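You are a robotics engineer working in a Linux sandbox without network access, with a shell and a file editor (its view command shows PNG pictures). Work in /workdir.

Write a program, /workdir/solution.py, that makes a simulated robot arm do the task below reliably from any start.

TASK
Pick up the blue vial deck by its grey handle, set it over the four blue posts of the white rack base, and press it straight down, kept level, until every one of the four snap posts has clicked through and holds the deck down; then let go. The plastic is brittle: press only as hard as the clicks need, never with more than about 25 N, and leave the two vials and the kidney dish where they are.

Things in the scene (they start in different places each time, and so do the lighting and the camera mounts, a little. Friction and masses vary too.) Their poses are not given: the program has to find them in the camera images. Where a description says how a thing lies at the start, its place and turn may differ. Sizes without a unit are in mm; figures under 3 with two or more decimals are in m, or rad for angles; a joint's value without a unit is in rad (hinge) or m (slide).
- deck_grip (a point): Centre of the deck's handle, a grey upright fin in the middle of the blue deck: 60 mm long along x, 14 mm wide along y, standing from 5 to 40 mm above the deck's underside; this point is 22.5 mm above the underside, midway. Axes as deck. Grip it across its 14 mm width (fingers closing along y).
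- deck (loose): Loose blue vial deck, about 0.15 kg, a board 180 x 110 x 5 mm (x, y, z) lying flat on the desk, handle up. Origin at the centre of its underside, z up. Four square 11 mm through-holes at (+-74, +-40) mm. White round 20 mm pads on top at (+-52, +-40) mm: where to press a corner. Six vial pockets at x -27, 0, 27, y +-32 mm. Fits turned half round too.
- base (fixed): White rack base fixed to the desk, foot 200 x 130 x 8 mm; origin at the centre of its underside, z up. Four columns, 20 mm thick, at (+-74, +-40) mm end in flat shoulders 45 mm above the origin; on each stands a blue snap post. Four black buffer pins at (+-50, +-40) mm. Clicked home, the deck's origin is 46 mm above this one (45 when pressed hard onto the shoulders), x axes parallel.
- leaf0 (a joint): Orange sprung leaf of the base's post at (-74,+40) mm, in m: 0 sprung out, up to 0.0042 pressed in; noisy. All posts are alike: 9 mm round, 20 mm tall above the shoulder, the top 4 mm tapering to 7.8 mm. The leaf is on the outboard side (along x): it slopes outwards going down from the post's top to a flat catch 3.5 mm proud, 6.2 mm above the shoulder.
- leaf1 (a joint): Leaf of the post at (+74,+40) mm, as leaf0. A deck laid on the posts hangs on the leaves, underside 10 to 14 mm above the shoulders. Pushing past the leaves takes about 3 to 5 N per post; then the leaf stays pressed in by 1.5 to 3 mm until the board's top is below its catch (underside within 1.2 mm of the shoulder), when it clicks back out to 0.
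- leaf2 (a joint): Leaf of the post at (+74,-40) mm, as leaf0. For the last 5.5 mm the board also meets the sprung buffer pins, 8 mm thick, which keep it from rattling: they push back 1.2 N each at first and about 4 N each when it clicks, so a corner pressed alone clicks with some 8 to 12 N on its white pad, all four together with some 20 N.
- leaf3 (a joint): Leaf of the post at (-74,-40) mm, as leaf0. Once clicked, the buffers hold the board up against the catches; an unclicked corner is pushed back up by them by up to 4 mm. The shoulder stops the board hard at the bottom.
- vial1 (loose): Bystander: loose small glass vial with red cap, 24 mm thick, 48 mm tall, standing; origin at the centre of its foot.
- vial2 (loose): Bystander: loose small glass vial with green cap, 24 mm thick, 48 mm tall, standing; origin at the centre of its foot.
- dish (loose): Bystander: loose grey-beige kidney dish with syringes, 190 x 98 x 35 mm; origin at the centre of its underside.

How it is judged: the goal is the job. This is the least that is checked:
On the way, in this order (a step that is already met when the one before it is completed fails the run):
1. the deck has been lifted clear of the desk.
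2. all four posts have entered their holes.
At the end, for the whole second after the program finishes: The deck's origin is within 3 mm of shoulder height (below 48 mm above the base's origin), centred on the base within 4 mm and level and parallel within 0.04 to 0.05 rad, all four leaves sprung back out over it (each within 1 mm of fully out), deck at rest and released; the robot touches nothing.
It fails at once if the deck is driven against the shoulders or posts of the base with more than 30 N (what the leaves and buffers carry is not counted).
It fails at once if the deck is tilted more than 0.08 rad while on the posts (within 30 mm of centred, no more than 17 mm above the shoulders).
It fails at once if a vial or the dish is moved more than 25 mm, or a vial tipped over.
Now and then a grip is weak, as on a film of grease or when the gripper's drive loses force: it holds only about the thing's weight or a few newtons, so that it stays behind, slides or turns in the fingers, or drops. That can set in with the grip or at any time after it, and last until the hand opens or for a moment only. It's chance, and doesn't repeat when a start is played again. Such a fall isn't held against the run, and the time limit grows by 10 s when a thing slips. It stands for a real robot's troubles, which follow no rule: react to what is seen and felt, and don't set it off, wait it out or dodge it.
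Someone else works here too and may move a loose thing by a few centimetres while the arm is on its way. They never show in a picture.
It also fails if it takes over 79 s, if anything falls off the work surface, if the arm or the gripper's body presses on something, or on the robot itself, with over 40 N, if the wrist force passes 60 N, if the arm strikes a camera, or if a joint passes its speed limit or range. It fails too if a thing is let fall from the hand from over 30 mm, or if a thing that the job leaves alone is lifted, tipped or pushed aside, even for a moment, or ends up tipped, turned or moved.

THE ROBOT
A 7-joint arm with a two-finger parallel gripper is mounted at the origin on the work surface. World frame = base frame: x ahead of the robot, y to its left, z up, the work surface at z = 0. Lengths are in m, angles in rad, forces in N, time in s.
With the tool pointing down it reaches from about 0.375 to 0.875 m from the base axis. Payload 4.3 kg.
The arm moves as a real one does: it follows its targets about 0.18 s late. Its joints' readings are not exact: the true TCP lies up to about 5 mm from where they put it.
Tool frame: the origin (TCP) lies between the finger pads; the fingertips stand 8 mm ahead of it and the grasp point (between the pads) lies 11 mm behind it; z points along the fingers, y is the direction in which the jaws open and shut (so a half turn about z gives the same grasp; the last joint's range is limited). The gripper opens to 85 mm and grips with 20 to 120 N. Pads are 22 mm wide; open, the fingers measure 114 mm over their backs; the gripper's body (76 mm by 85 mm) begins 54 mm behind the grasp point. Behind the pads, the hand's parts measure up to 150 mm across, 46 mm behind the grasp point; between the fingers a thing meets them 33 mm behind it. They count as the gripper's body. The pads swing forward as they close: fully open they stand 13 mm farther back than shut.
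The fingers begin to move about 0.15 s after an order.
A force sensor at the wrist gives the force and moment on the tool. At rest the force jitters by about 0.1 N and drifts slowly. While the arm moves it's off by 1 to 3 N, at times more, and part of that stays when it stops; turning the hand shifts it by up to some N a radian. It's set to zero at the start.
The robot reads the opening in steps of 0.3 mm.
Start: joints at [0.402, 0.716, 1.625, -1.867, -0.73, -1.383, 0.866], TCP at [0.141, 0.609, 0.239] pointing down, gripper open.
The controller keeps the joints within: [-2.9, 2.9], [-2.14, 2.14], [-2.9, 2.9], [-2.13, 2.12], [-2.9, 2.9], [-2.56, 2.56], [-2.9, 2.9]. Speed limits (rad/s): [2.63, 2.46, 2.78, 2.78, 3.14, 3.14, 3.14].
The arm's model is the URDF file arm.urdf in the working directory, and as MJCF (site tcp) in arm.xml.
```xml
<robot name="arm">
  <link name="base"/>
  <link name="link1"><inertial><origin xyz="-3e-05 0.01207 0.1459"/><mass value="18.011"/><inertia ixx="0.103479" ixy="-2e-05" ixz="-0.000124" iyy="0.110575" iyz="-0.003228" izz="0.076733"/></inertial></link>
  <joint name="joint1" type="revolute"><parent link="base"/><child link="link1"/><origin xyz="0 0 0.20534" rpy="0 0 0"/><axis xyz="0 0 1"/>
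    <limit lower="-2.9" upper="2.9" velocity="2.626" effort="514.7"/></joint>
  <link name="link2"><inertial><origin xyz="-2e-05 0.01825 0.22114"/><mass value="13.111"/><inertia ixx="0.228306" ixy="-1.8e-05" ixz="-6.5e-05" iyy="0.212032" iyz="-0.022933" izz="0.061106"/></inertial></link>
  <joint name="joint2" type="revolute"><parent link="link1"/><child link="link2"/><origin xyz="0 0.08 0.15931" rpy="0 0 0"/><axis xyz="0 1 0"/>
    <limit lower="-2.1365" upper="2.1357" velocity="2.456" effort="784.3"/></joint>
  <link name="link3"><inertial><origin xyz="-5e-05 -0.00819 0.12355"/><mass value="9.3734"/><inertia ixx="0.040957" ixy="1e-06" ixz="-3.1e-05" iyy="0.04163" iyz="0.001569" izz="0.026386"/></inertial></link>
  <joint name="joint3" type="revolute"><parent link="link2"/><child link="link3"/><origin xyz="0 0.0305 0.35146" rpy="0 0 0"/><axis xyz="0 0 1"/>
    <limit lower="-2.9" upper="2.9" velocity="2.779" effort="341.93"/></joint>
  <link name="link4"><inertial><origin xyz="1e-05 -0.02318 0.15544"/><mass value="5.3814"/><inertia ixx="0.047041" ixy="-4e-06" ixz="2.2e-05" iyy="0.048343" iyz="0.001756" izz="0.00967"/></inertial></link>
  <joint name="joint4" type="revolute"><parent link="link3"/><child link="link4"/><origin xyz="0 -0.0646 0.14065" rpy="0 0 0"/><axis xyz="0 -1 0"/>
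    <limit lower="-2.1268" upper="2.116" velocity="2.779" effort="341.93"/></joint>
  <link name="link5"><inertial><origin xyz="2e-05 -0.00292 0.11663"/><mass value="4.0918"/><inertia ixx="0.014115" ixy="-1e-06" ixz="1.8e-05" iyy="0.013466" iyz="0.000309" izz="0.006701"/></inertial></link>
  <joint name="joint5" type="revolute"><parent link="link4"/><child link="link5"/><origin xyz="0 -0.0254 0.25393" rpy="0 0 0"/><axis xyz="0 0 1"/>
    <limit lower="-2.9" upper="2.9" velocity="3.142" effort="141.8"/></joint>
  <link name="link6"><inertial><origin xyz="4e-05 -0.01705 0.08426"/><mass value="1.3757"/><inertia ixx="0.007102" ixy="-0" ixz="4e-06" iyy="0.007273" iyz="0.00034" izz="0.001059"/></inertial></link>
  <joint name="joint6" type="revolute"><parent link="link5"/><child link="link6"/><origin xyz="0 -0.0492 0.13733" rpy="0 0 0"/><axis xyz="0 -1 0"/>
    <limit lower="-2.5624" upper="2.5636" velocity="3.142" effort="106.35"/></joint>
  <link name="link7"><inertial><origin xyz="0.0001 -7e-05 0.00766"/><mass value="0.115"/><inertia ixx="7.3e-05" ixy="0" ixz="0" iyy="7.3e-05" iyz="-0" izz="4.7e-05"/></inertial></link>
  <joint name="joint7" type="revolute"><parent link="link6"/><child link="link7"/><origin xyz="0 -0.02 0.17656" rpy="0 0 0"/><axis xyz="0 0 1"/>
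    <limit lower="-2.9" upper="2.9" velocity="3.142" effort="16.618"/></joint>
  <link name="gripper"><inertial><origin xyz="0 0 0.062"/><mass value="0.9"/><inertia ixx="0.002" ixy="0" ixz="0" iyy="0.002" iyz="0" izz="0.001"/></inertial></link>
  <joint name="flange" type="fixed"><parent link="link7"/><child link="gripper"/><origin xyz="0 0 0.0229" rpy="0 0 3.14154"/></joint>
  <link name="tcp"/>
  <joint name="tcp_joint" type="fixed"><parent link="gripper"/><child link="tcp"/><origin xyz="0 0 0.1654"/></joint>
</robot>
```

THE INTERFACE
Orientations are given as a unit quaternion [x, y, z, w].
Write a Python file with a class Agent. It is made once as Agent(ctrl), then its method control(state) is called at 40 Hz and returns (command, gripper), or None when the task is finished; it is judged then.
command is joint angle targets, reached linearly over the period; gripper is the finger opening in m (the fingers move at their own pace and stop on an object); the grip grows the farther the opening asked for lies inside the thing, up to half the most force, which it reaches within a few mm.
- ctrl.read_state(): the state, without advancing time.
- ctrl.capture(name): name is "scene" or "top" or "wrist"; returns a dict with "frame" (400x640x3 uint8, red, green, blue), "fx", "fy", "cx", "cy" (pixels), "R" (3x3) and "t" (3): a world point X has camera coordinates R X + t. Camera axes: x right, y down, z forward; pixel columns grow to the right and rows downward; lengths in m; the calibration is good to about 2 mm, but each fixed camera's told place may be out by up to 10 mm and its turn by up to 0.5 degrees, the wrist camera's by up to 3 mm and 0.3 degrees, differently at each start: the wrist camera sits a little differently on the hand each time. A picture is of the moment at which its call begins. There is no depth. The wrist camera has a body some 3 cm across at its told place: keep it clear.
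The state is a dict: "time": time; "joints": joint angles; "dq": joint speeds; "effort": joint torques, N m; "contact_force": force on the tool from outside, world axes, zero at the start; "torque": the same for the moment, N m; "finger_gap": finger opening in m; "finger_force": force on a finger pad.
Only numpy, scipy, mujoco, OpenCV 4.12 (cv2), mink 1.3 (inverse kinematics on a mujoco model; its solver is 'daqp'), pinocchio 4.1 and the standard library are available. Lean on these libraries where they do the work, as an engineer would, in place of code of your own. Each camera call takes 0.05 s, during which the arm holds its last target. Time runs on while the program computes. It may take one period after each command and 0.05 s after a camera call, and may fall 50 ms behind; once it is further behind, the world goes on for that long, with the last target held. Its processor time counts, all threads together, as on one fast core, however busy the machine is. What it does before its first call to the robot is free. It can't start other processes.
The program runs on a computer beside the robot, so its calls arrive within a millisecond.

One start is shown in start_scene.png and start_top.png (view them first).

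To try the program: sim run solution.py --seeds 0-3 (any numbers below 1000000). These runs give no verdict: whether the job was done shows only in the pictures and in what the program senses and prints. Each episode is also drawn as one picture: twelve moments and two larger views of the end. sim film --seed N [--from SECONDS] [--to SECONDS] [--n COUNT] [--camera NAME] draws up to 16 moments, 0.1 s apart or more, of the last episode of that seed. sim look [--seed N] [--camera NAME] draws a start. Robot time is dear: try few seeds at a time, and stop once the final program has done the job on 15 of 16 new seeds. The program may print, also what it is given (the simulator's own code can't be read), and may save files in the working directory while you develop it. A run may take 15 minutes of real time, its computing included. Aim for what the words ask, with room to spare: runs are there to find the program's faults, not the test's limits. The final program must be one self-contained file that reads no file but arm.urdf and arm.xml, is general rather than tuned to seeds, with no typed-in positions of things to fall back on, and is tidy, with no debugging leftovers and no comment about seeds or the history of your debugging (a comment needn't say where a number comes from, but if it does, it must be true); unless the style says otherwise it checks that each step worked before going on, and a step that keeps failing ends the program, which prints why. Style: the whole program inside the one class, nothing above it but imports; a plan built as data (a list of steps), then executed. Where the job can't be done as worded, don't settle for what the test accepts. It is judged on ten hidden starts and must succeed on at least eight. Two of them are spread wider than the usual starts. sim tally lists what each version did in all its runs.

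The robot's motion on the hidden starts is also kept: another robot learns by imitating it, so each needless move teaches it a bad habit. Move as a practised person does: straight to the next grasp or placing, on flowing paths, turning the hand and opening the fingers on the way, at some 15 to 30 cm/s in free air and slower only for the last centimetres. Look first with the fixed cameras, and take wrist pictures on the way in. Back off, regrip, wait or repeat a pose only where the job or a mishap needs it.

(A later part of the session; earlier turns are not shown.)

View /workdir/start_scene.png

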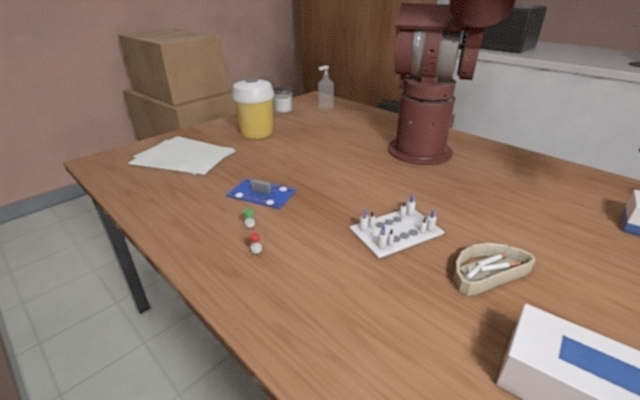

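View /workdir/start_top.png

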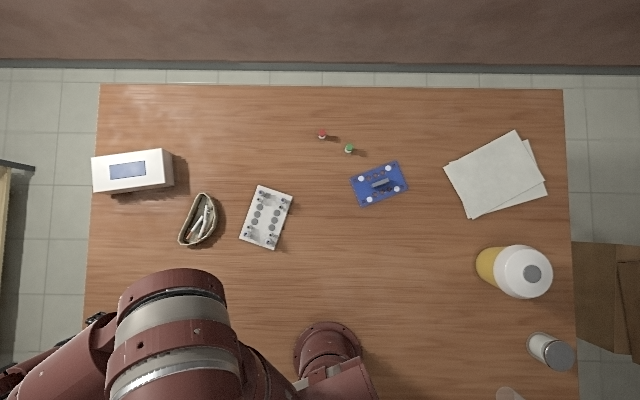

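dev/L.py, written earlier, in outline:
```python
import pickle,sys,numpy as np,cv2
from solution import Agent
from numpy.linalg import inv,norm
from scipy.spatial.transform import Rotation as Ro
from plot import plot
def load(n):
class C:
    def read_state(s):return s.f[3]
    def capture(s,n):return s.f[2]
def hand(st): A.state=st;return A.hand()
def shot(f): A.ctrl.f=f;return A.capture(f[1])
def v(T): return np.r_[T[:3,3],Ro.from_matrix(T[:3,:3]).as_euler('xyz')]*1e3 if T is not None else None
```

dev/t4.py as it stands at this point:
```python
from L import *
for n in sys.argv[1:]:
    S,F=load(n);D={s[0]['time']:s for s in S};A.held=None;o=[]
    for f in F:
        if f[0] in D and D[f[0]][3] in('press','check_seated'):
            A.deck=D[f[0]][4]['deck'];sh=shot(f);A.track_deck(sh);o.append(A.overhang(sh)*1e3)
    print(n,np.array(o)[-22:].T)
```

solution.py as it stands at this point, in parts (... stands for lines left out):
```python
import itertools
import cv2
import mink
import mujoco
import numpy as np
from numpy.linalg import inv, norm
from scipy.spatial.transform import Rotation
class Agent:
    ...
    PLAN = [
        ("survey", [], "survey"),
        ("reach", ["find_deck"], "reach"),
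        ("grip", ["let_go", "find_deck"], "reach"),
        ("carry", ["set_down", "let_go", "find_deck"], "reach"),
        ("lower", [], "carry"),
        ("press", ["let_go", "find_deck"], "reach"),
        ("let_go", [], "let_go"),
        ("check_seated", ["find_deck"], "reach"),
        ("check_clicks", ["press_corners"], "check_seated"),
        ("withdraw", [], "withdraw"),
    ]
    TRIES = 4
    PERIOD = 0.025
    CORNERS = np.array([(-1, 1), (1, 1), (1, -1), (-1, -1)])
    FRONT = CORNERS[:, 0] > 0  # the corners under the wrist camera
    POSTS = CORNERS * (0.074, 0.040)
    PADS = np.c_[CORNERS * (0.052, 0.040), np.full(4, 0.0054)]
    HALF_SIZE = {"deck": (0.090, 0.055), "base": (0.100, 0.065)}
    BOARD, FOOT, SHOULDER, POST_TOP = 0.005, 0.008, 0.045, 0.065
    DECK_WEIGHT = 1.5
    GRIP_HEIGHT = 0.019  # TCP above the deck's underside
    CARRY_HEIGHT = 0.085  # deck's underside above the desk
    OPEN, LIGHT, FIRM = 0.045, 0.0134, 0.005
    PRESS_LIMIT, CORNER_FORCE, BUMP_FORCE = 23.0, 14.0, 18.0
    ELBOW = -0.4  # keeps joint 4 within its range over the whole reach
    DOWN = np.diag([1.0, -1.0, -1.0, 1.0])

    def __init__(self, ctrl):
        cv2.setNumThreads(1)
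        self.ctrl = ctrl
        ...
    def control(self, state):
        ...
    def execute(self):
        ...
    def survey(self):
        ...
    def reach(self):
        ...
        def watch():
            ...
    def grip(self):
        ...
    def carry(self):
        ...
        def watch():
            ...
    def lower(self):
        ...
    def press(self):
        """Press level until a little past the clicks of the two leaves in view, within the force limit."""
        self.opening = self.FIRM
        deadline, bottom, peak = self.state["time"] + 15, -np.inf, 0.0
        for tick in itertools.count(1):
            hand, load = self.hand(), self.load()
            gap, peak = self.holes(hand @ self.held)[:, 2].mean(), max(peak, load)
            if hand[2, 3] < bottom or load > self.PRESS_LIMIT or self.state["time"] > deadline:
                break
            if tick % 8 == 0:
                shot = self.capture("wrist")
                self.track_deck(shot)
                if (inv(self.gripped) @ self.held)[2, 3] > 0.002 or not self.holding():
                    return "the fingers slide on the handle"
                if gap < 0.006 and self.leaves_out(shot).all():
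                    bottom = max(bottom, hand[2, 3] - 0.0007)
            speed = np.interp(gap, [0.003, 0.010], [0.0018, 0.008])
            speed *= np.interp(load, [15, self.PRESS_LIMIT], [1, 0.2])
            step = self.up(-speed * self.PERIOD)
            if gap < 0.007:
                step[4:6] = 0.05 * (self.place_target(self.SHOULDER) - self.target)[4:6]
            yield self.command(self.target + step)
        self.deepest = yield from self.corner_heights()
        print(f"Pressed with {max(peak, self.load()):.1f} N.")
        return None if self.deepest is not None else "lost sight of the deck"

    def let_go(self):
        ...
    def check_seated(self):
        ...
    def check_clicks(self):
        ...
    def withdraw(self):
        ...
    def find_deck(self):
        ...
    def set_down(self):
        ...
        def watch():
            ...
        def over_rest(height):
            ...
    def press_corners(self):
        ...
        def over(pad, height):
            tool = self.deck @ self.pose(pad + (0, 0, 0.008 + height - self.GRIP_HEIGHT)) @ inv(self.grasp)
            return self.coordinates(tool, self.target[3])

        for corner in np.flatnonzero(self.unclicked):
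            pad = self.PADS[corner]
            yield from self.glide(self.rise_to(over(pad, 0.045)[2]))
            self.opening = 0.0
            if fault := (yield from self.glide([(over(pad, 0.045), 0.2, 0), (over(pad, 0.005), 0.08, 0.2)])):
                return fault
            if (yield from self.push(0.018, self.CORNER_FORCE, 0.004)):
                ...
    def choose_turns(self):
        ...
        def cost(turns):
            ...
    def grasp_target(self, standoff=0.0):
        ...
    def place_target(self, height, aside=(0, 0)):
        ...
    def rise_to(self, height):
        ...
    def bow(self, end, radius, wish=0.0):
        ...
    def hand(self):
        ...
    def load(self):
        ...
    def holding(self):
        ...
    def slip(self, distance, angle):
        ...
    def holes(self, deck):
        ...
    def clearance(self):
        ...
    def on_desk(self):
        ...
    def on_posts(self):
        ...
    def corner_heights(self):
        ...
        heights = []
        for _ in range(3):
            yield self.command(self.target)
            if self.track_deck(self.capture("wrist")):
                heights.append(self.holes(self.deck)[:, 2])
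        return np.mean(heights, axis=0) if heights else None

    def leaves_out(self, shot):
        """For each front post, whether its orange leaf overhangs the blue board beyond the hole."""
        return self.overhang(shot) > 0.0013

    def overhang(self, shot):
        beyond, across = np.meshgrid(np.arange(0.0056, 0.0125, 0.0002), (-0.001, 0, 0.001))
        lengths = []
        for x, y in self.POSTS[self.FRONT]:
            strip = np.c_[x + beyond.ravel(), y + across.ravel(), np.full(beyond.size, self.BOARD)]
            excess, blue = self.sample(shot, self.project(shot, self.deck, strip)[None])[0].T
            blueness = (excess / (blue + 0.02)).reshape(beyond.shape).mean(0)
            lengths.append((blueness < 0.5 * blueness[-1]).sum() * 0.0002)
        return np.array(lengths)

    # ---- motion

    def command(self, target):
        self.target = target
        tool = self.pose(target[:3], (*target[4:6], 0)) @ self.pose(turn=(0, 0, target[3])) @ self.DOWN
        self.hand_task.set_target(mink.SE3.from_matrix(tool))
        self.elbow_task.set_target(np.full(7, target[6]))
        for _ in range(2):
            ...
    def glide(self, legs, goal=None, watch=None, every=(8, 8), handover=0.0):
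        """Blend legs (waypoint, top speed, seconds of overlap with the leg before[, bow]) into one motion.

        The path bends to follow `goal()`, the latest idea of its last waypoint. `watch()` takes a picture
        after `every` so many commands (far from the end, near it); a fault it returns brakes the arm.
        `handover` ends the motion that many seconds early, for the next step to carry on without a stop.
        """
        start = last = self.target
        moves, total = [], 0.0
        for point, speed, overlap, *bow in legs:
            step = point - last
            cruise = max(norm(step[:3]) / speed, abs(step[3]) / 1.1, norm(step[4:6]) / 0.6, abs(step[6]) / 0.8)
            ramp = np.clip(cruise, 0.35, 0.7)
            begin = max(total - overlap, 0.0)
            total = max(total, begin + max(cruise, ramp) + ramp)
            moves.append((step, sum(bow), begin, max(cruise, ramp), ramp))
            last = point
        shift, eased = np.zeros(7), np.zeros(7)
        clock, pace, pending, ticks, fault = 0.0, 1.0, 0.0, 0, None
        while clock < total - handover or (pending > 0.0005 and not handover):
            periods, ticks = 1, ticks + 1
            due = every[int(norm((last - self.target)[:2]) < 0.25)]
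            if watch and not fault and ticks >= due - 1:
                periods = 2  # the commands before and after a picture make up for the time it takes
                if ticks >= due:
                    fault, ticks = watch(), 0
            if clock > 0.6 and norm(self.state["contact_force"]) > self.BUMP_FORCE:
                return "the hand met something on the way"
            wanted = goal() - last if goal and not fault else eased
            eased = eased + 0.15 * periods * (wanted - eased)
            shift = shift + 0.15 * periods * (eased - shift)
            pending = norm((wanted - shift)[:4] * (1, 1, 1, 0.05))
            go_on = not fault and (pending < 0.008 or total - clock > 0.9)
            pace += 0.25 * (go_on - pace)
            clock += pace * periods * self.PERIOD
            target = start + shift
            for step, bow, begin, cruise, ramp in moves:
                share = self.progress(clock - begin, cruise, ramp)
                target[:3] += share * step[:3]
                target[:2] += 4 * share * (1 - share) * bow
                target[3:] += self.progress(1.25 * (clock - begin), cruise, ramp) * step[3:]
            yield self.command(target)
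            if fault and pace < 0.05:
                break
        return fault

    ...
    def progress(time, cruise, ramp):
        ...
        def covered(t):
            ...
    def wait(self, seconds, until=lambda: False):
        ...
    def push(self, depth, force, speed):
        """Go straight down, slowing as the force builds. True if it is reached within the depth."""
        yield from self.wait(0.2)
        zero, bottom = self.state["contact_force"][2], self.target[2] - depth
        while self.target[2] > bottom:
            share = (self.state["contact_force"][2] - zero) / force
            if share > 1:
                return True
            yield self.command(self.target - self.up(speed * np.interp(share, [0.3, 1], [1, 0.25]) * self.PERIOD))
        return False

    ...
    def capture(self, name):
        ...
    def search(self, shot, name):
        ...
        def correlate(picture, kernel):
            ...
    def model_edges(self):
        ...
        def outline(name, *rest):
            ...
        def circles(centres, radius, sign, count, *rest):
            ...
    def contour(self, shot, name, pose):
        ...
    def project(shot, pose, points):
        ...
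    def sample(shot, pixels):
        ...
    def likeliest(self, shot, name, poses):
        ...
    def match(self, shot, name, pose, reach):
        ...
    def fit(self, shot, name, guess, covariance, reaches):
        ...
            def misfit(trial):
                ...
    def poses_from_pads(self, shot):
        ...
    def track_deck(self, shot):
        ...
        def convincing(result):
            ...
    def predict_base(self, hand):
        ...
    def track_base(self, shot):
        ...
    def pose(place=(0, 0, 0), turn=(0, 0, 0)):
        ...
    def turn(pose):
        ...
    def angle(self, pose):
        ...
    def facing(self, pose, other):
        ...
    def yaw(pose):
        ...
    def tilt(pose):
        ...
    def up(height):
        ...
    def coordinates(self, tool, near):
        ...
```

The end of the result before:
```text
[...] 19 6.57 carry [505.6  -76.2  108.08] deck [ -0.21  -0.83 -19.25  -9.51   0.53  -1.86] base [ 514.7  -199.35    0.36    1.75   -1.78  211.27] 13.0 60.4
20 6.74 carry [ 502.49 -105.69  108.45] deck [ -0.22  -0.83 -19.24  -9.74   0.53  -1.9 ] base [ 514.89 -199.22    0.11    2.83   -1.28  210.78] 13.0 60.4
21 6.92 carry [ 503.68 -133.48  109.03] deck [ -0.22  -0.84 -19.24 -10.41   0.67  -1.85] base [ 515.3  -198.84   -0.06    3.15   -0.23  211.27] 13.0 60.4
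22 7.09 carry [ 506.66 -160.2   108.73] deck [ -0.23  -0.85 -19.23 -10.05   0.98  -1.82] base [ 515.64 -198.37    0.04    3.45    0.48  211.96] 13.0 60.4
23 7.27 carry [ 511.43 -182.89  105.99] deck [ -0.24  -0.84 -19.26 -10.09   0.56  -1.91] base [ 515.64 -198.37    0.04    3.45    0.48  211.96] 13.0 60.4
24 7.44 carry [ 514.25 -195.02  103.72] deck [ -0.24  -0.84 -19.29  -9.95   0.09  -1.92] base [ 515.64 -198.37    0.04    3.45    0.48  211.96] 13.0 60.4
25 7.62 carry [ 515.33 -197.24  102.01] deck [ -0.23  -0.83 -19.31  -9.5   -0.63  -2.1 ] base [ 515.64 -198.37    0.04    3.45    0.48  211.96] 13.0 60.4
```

```bash
cd /workdir; cat > dev/t5.py <<'E'
from L import *
rows=[]
for n in sys.argv[1:]:
    S,F=load(n);D={s[0]['time']:s for s in S};A.held=None;o=[]
    I=[f for f in F if f[0] in D and D[f[0]][3] in('press','check_seated')];I=I[-22:-10] if n=='2' else I[-12:]
    for f in I:
        A.deck=D[f[0]][4]['deck'];sh=shot(f);A.track_deck(sh);c=[]
        for y in(.04,-.04):
            X,Y=np.mgrid[.088:.0701:-.0001,y+.008:y-.00795:-.0001]
            uv=A.project(sh,A.deck,np.c_[X.ravel(),Y.ravel(),X.ravel()*0+.005]).reshape(*X.shape,2).astype(np.float32)
            im=cv2.remap(sh['frame'],uv,None,cv2.INTER_CUBIC)[...,::-1].copy();im[85,:15]=im[85,-15:]=255;im[60,:8]=0;c.append(im)
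        o.append(np.vstack(c))
    rows.append(np.hstack(o))
cv2.imwrite('b.png',np.vstack(rows))
E
python3 dev/t5.py 2 7 8 9 10; python3 dev/L.py 8 7 21 >/dev/null
```

View /workdir/b.png

View /workdir/a.png

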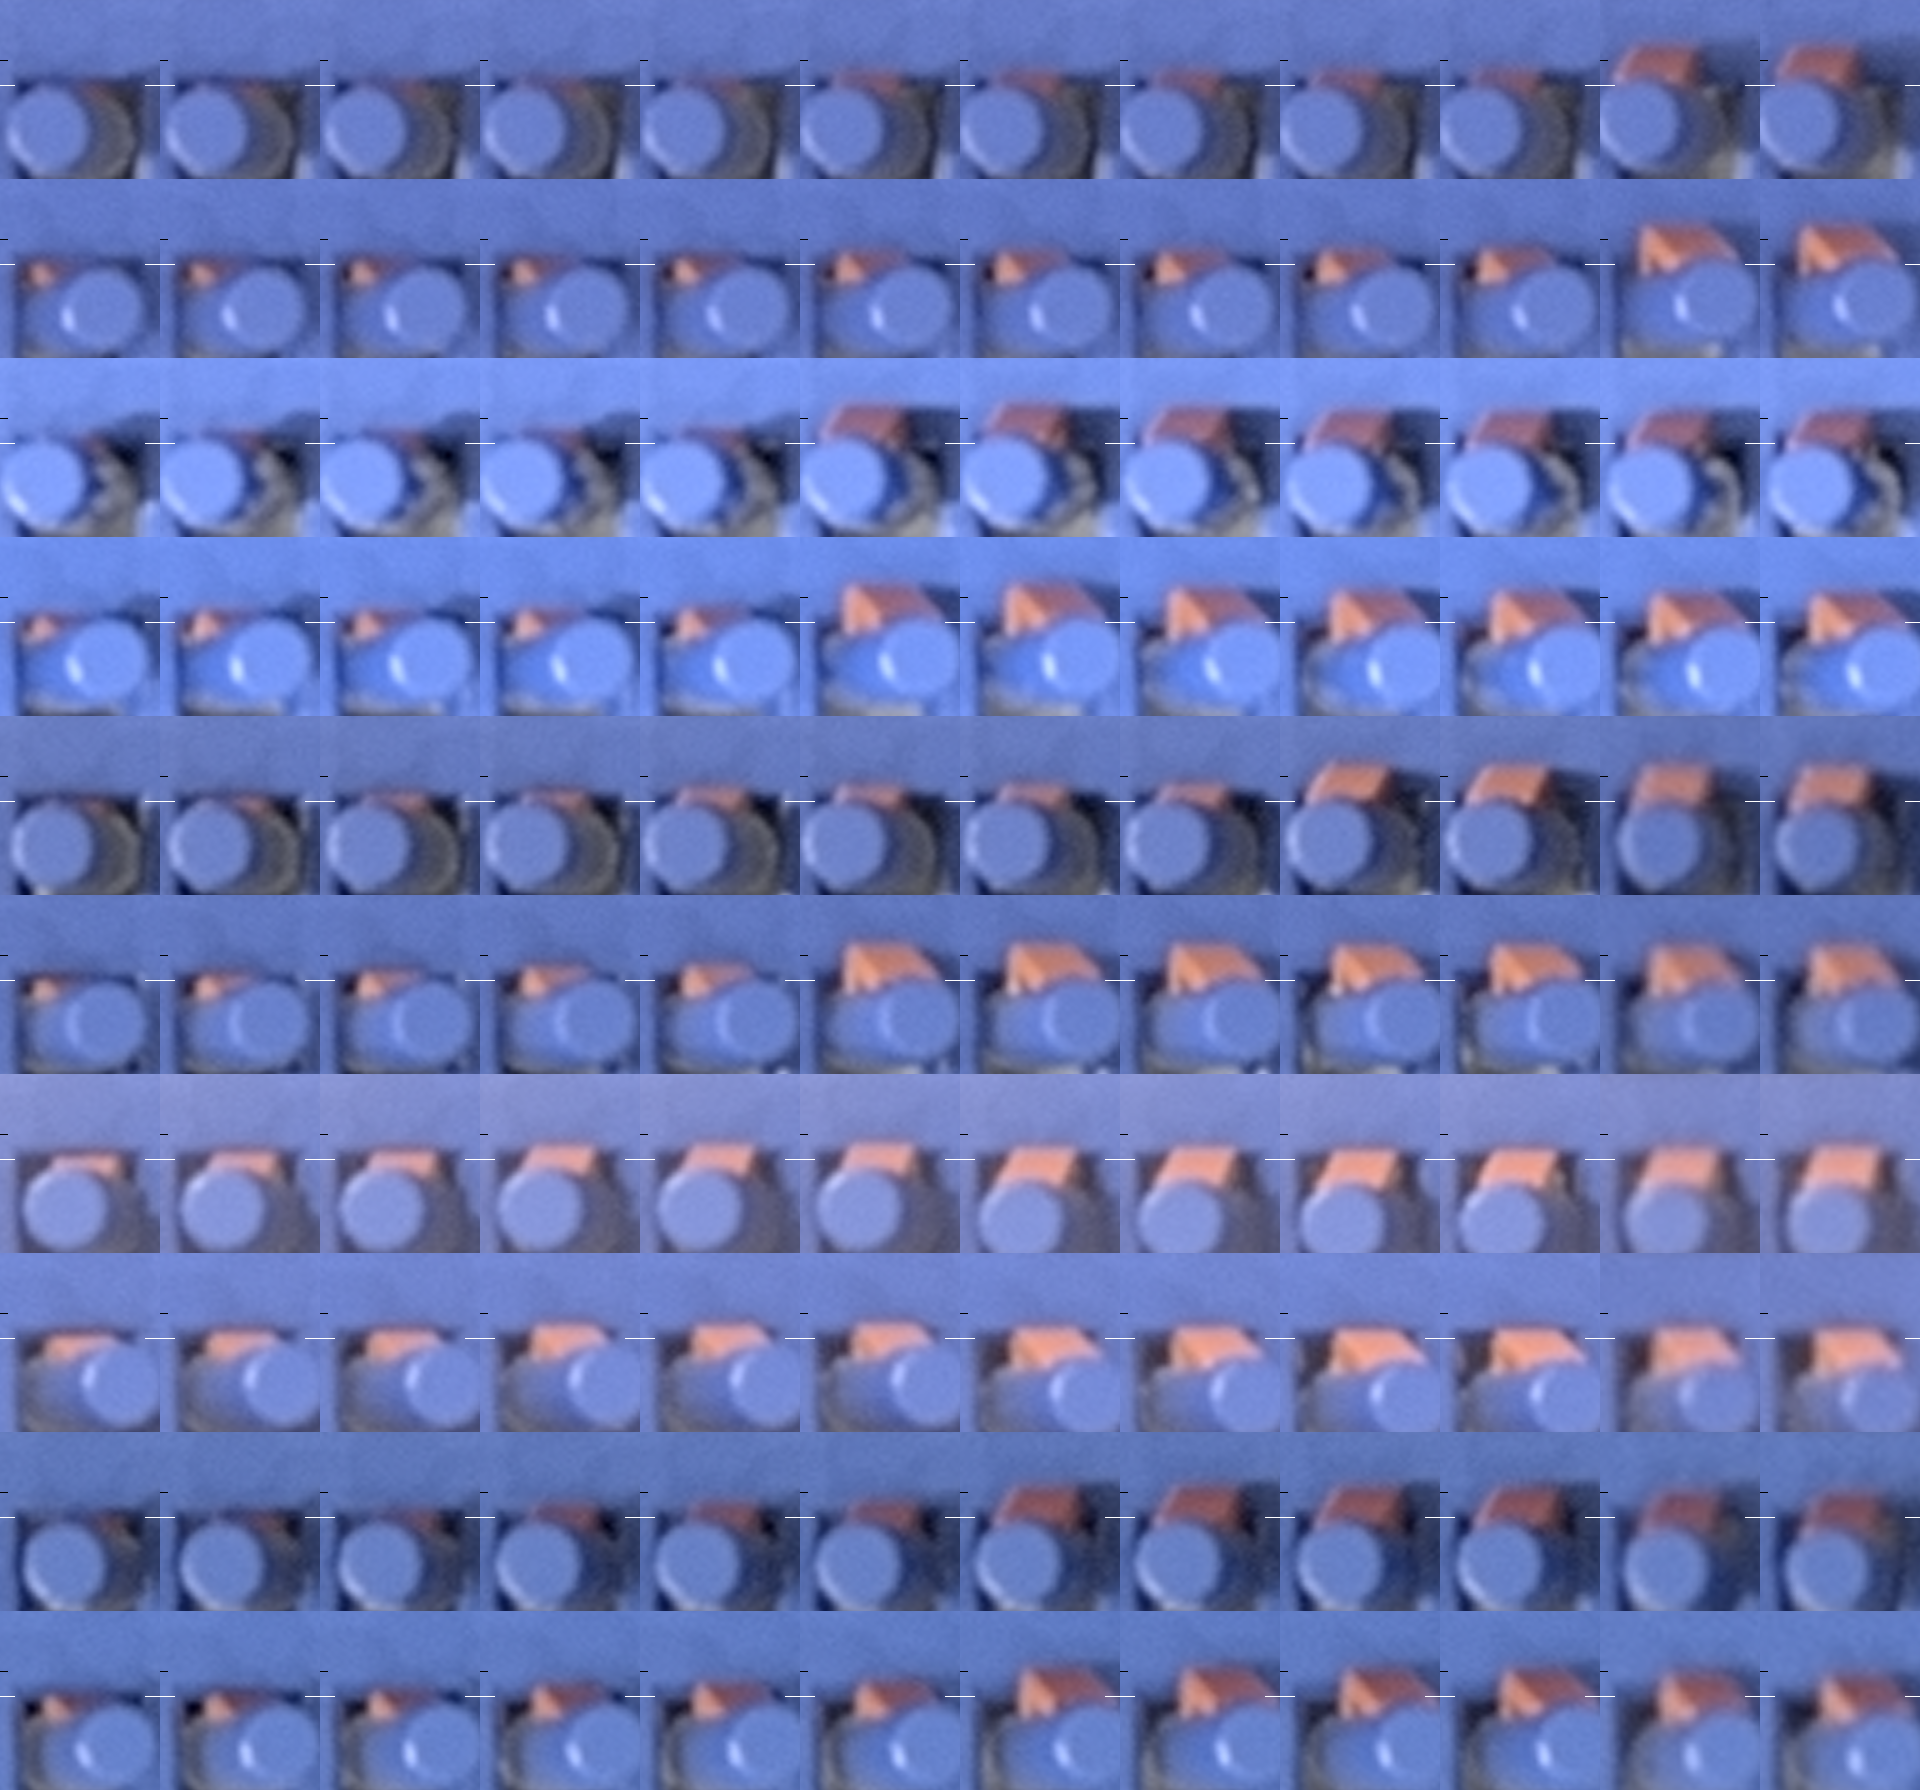

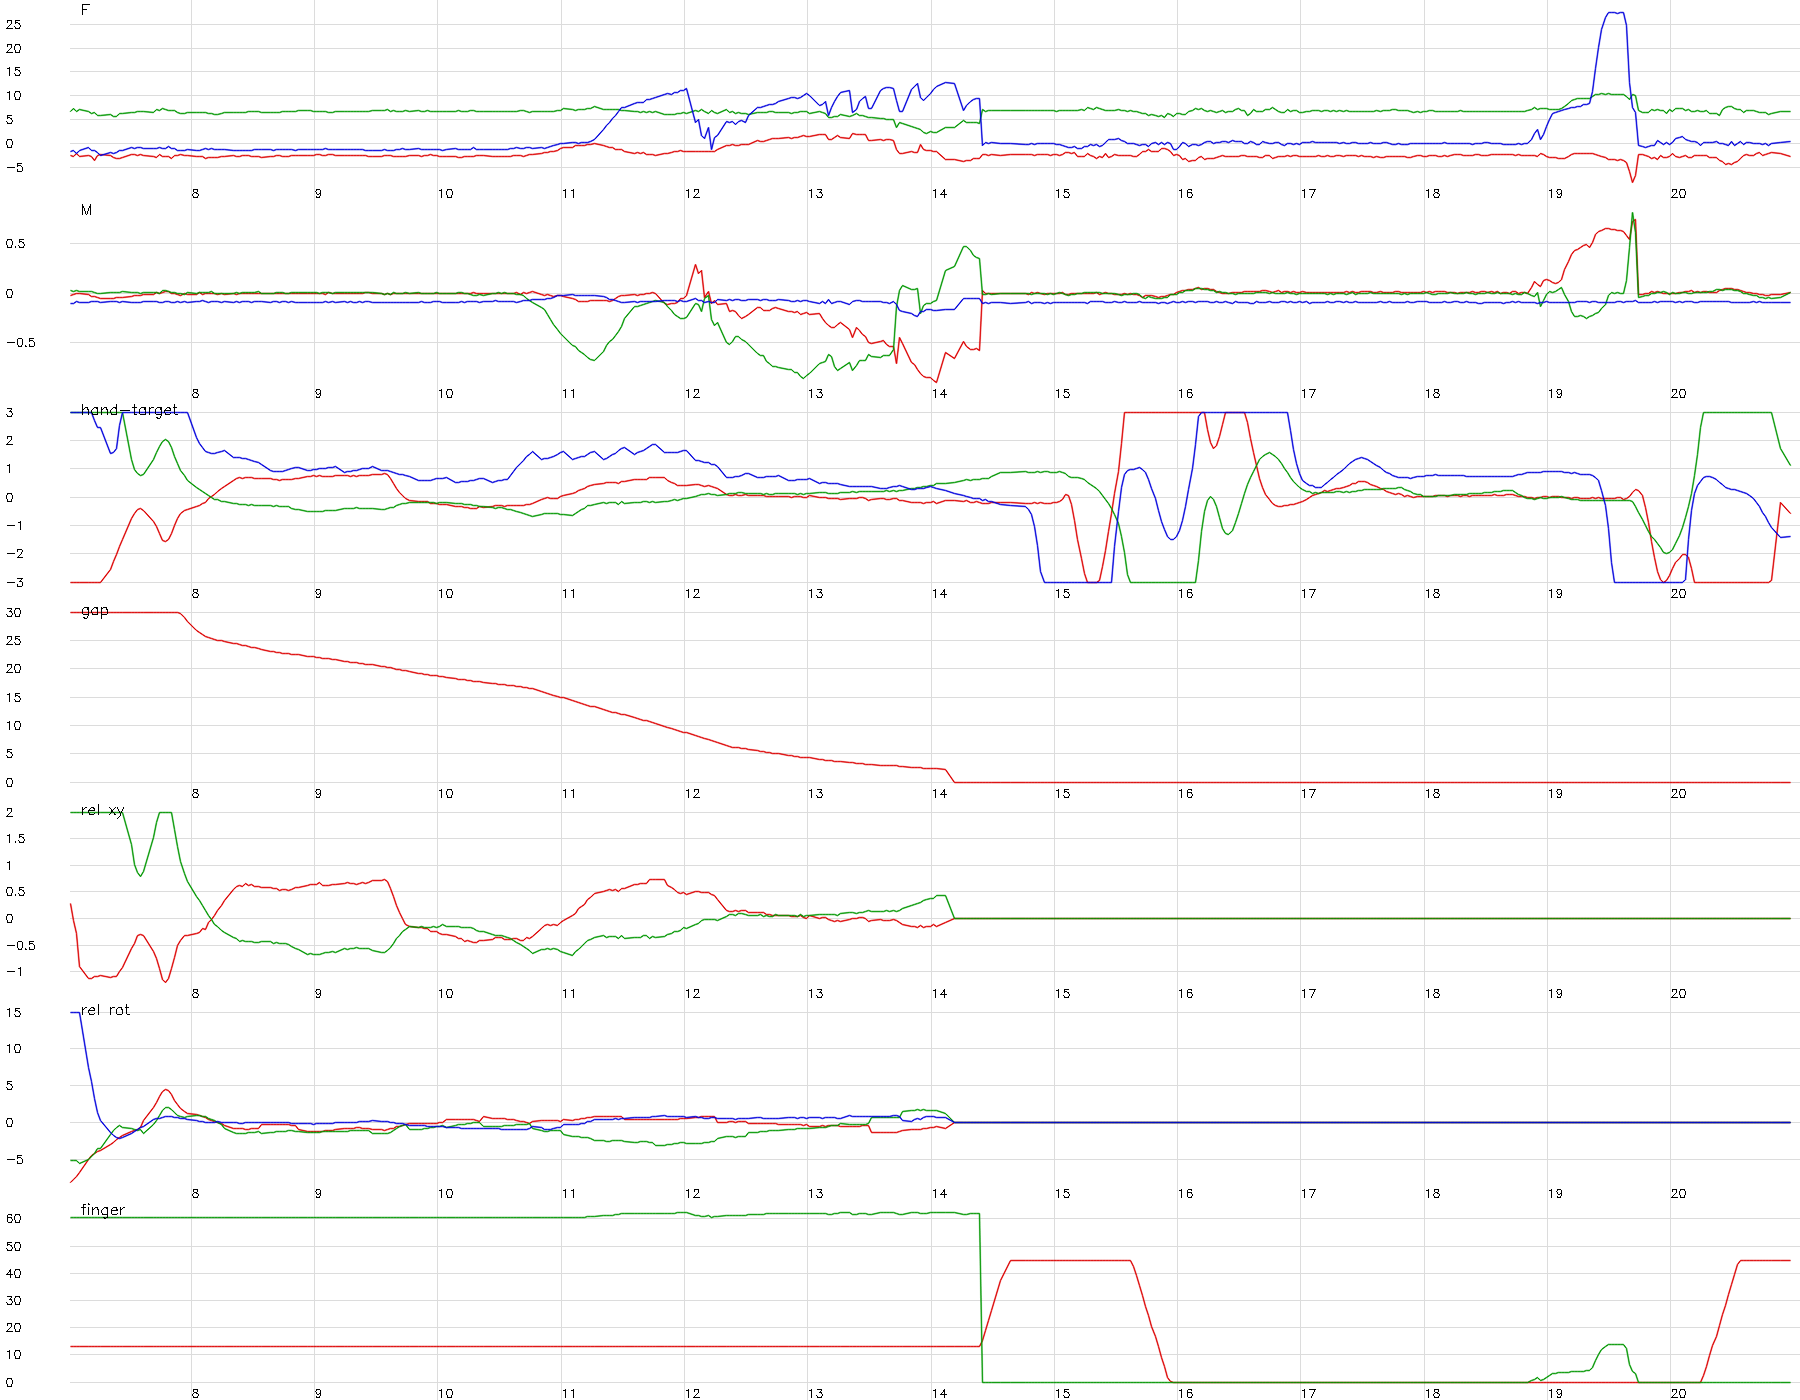

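```bash
cd /workdir; cat > dev/ed.py <<'E'
s=open('solution.py').read()
def rep(a,b):
    global s
    assert s.count(a)==1,(a,s.count(a)); s=s.replace(a,b)
def between(a,b,new):
    global s
    i=s.index(a);j=s.index(b,i);s=s[:i]+new+s[j:]
def save(): open('solution.py','w').write(s)
E
python3 - <<'E'
exec(open('dev/ed.py').read())
between('    def leaves_out','    # ---- motion','''    def leaves_out(self, shot):
        return self.leaf_lengths(shot) > 0.0045

    def leaf_lengths(self, shot):
        """How much orange shows between each front post's blue top and the blue board beyond it."""
        pitch = 0.0001
        outward = np.arange(0.001, 0.013, pitch)
        height = np.interp(outward, [0.004, 0.008], [0.019, self.BOARD])
        lengths = []
        for x, y in self.POSTS[self.FRONT]:
            strip = np.c_[x + outward, np.full_like(outward, y), height]
            excess, blue = self.sample(shot, self.project(shot, self.deck, strip)[None])[0].T
            blueness = excess / (blue + 0.02)
            lengths.append(pitch * (blueness < 0.4 * blueness[-10:].mean()).sum())
        return np.array(lengths)

''')
rep('"""Press level until a little past the clicks of the two leaves in view, within the force limit."""','"""Press level with the force the four clicks need; a little harder only if a leaf in view is still in."""')
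rep('deadline, bottom, peak = self.state["time"] + 15, -np.inf, 0.0','deadline, enough = self.state["time"] + 15, self.PRESS_LIMIT')
rep('''            hand, load = self.hand(), self.load()
            gap, peak = self.holes(hand @ self.held)[:, 2].mean(), max(peak, load)
            if hand[2, 3] < bottom or load > self.PRESS_LIMIT or''','''            gap, load = self.holes(self.hand() @ self.held)[:, 2].mean(), self.load()
            if load > enough or''')
rep("bottom = max(bottom, hand[2, 3] - 0.0007)","enough = self.PRESS_FORCE")
rep("np.interp(load, [15, self.PRESS_LIMIT], [1, 0.2])","np.interp(load, [14, 17, self.PRESS_FORCE], [1, 0.55, 0.25])")
rep("{max(peak, self.load()):.1f}","{max(load, self.load()):.1f}")
rep("PRESS_LIMIT, CORNER_FORCE, BUMP_FORCE = 23.0, 14.0, 18.0","PRESS_FORCE, PRESS_LIMIT, CORNER_FORCE, BUMP_FORCE = 19.0, 22.5, 13.0, 12.0")
rep("np.interp(share, [0.3, 1], [1, 0.25])","np.interp(share, [0.1, 0.4, 1], [1, 0.4, 0.2])")
rep("self.CORNER_FORCE, 0.004)","self.CORNER_FORCE, 0.003)")
rep('''            if clock > 0.6 and norm(self.state["contact_force"]) > self.BUMP_FORCE:
''','''            usual = usual + (1 if clock < 0.6 else 0.03) * (self.state["contact_force"] - usual)
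            if norm(self.state["contact_force"] - usual) > self.BUMP_FORCE:
''')
rep("shift, eased = np.zeros(7), np.zeros(7)","shift, eased, usual = np.zeros(7), np.zeros(7), np.zeros(3)")
save()
E
sed -i 's/overhang/leaf_lengths/g' dev/t4.py dev/wrap.py; python3 dev/t4.py 2 7 8 9 10
```

```text
2 [[0.  0.  0.  0.  0.  0.  0.  0.  0.6 0.5 4.3 4.2 4.2 4.2 4.3 4.3 4.4 4.3 4.5 4.5 4.4 4.5]
 [0.  0.  0.  0.  0.  0.  0.  0.  0.  0.  3.8 3.8 3.8 3.9 3.9 3.9 3.9 4.  4.  4.2 4.2 4.1]]
7 [[2.6 2.1 1.3 0.7 0.  0.  0.  0.  0.  0.  0.  0.  0.  0.  0.  3.2 3.1 3.2 3.1 3.2 3.3 3.3]
 [0.  0.  0.  0.  0.  0.  0.  0.  0.  0.  0.  0.  0.  0.  0.  3.2 3.4 3.3 3.6 3.6 3.5 3.5]]
8 [[0.  1.  1.4 1.6 1.3 0.  0.  0.  0.  0.  0.  1.5 1.6 1.8 2.  4.7 4.7 5.1 5. ]
 [0.  0.  0.  0.  0.  0.  0.  0.  0.  0.  0.  0.  4.6 4.6 4.6 4.5 4.6 4.9 5. ]]
9 [[3.4 3.5 3.4 3.  2.4 1.5 0.  0.  1.2 2.3 2.5 3.5 3.6 3.8 4.5 4.6 4.8 4.7 5.  5.3]
 [0.  0.  0.  0.  0.  0.  0.  0.  0.  0.  0.  1.9 2.1 2.4 3.4 3.6 3.9 3.8 4.5 4.6]]
10 [[2.1 2.1 2.  1.7 1.3 0.6 0.  0.  0.  0.  0.  1.1 4.6 4.6 4.5 4.5 4.2 4.2]
 [0.  0.  0.  0.  0.  0.  0.  0.  0.  0.  0.4 1.8 4.2 4.3 4.2 4.2 4.3 3.9]]
```

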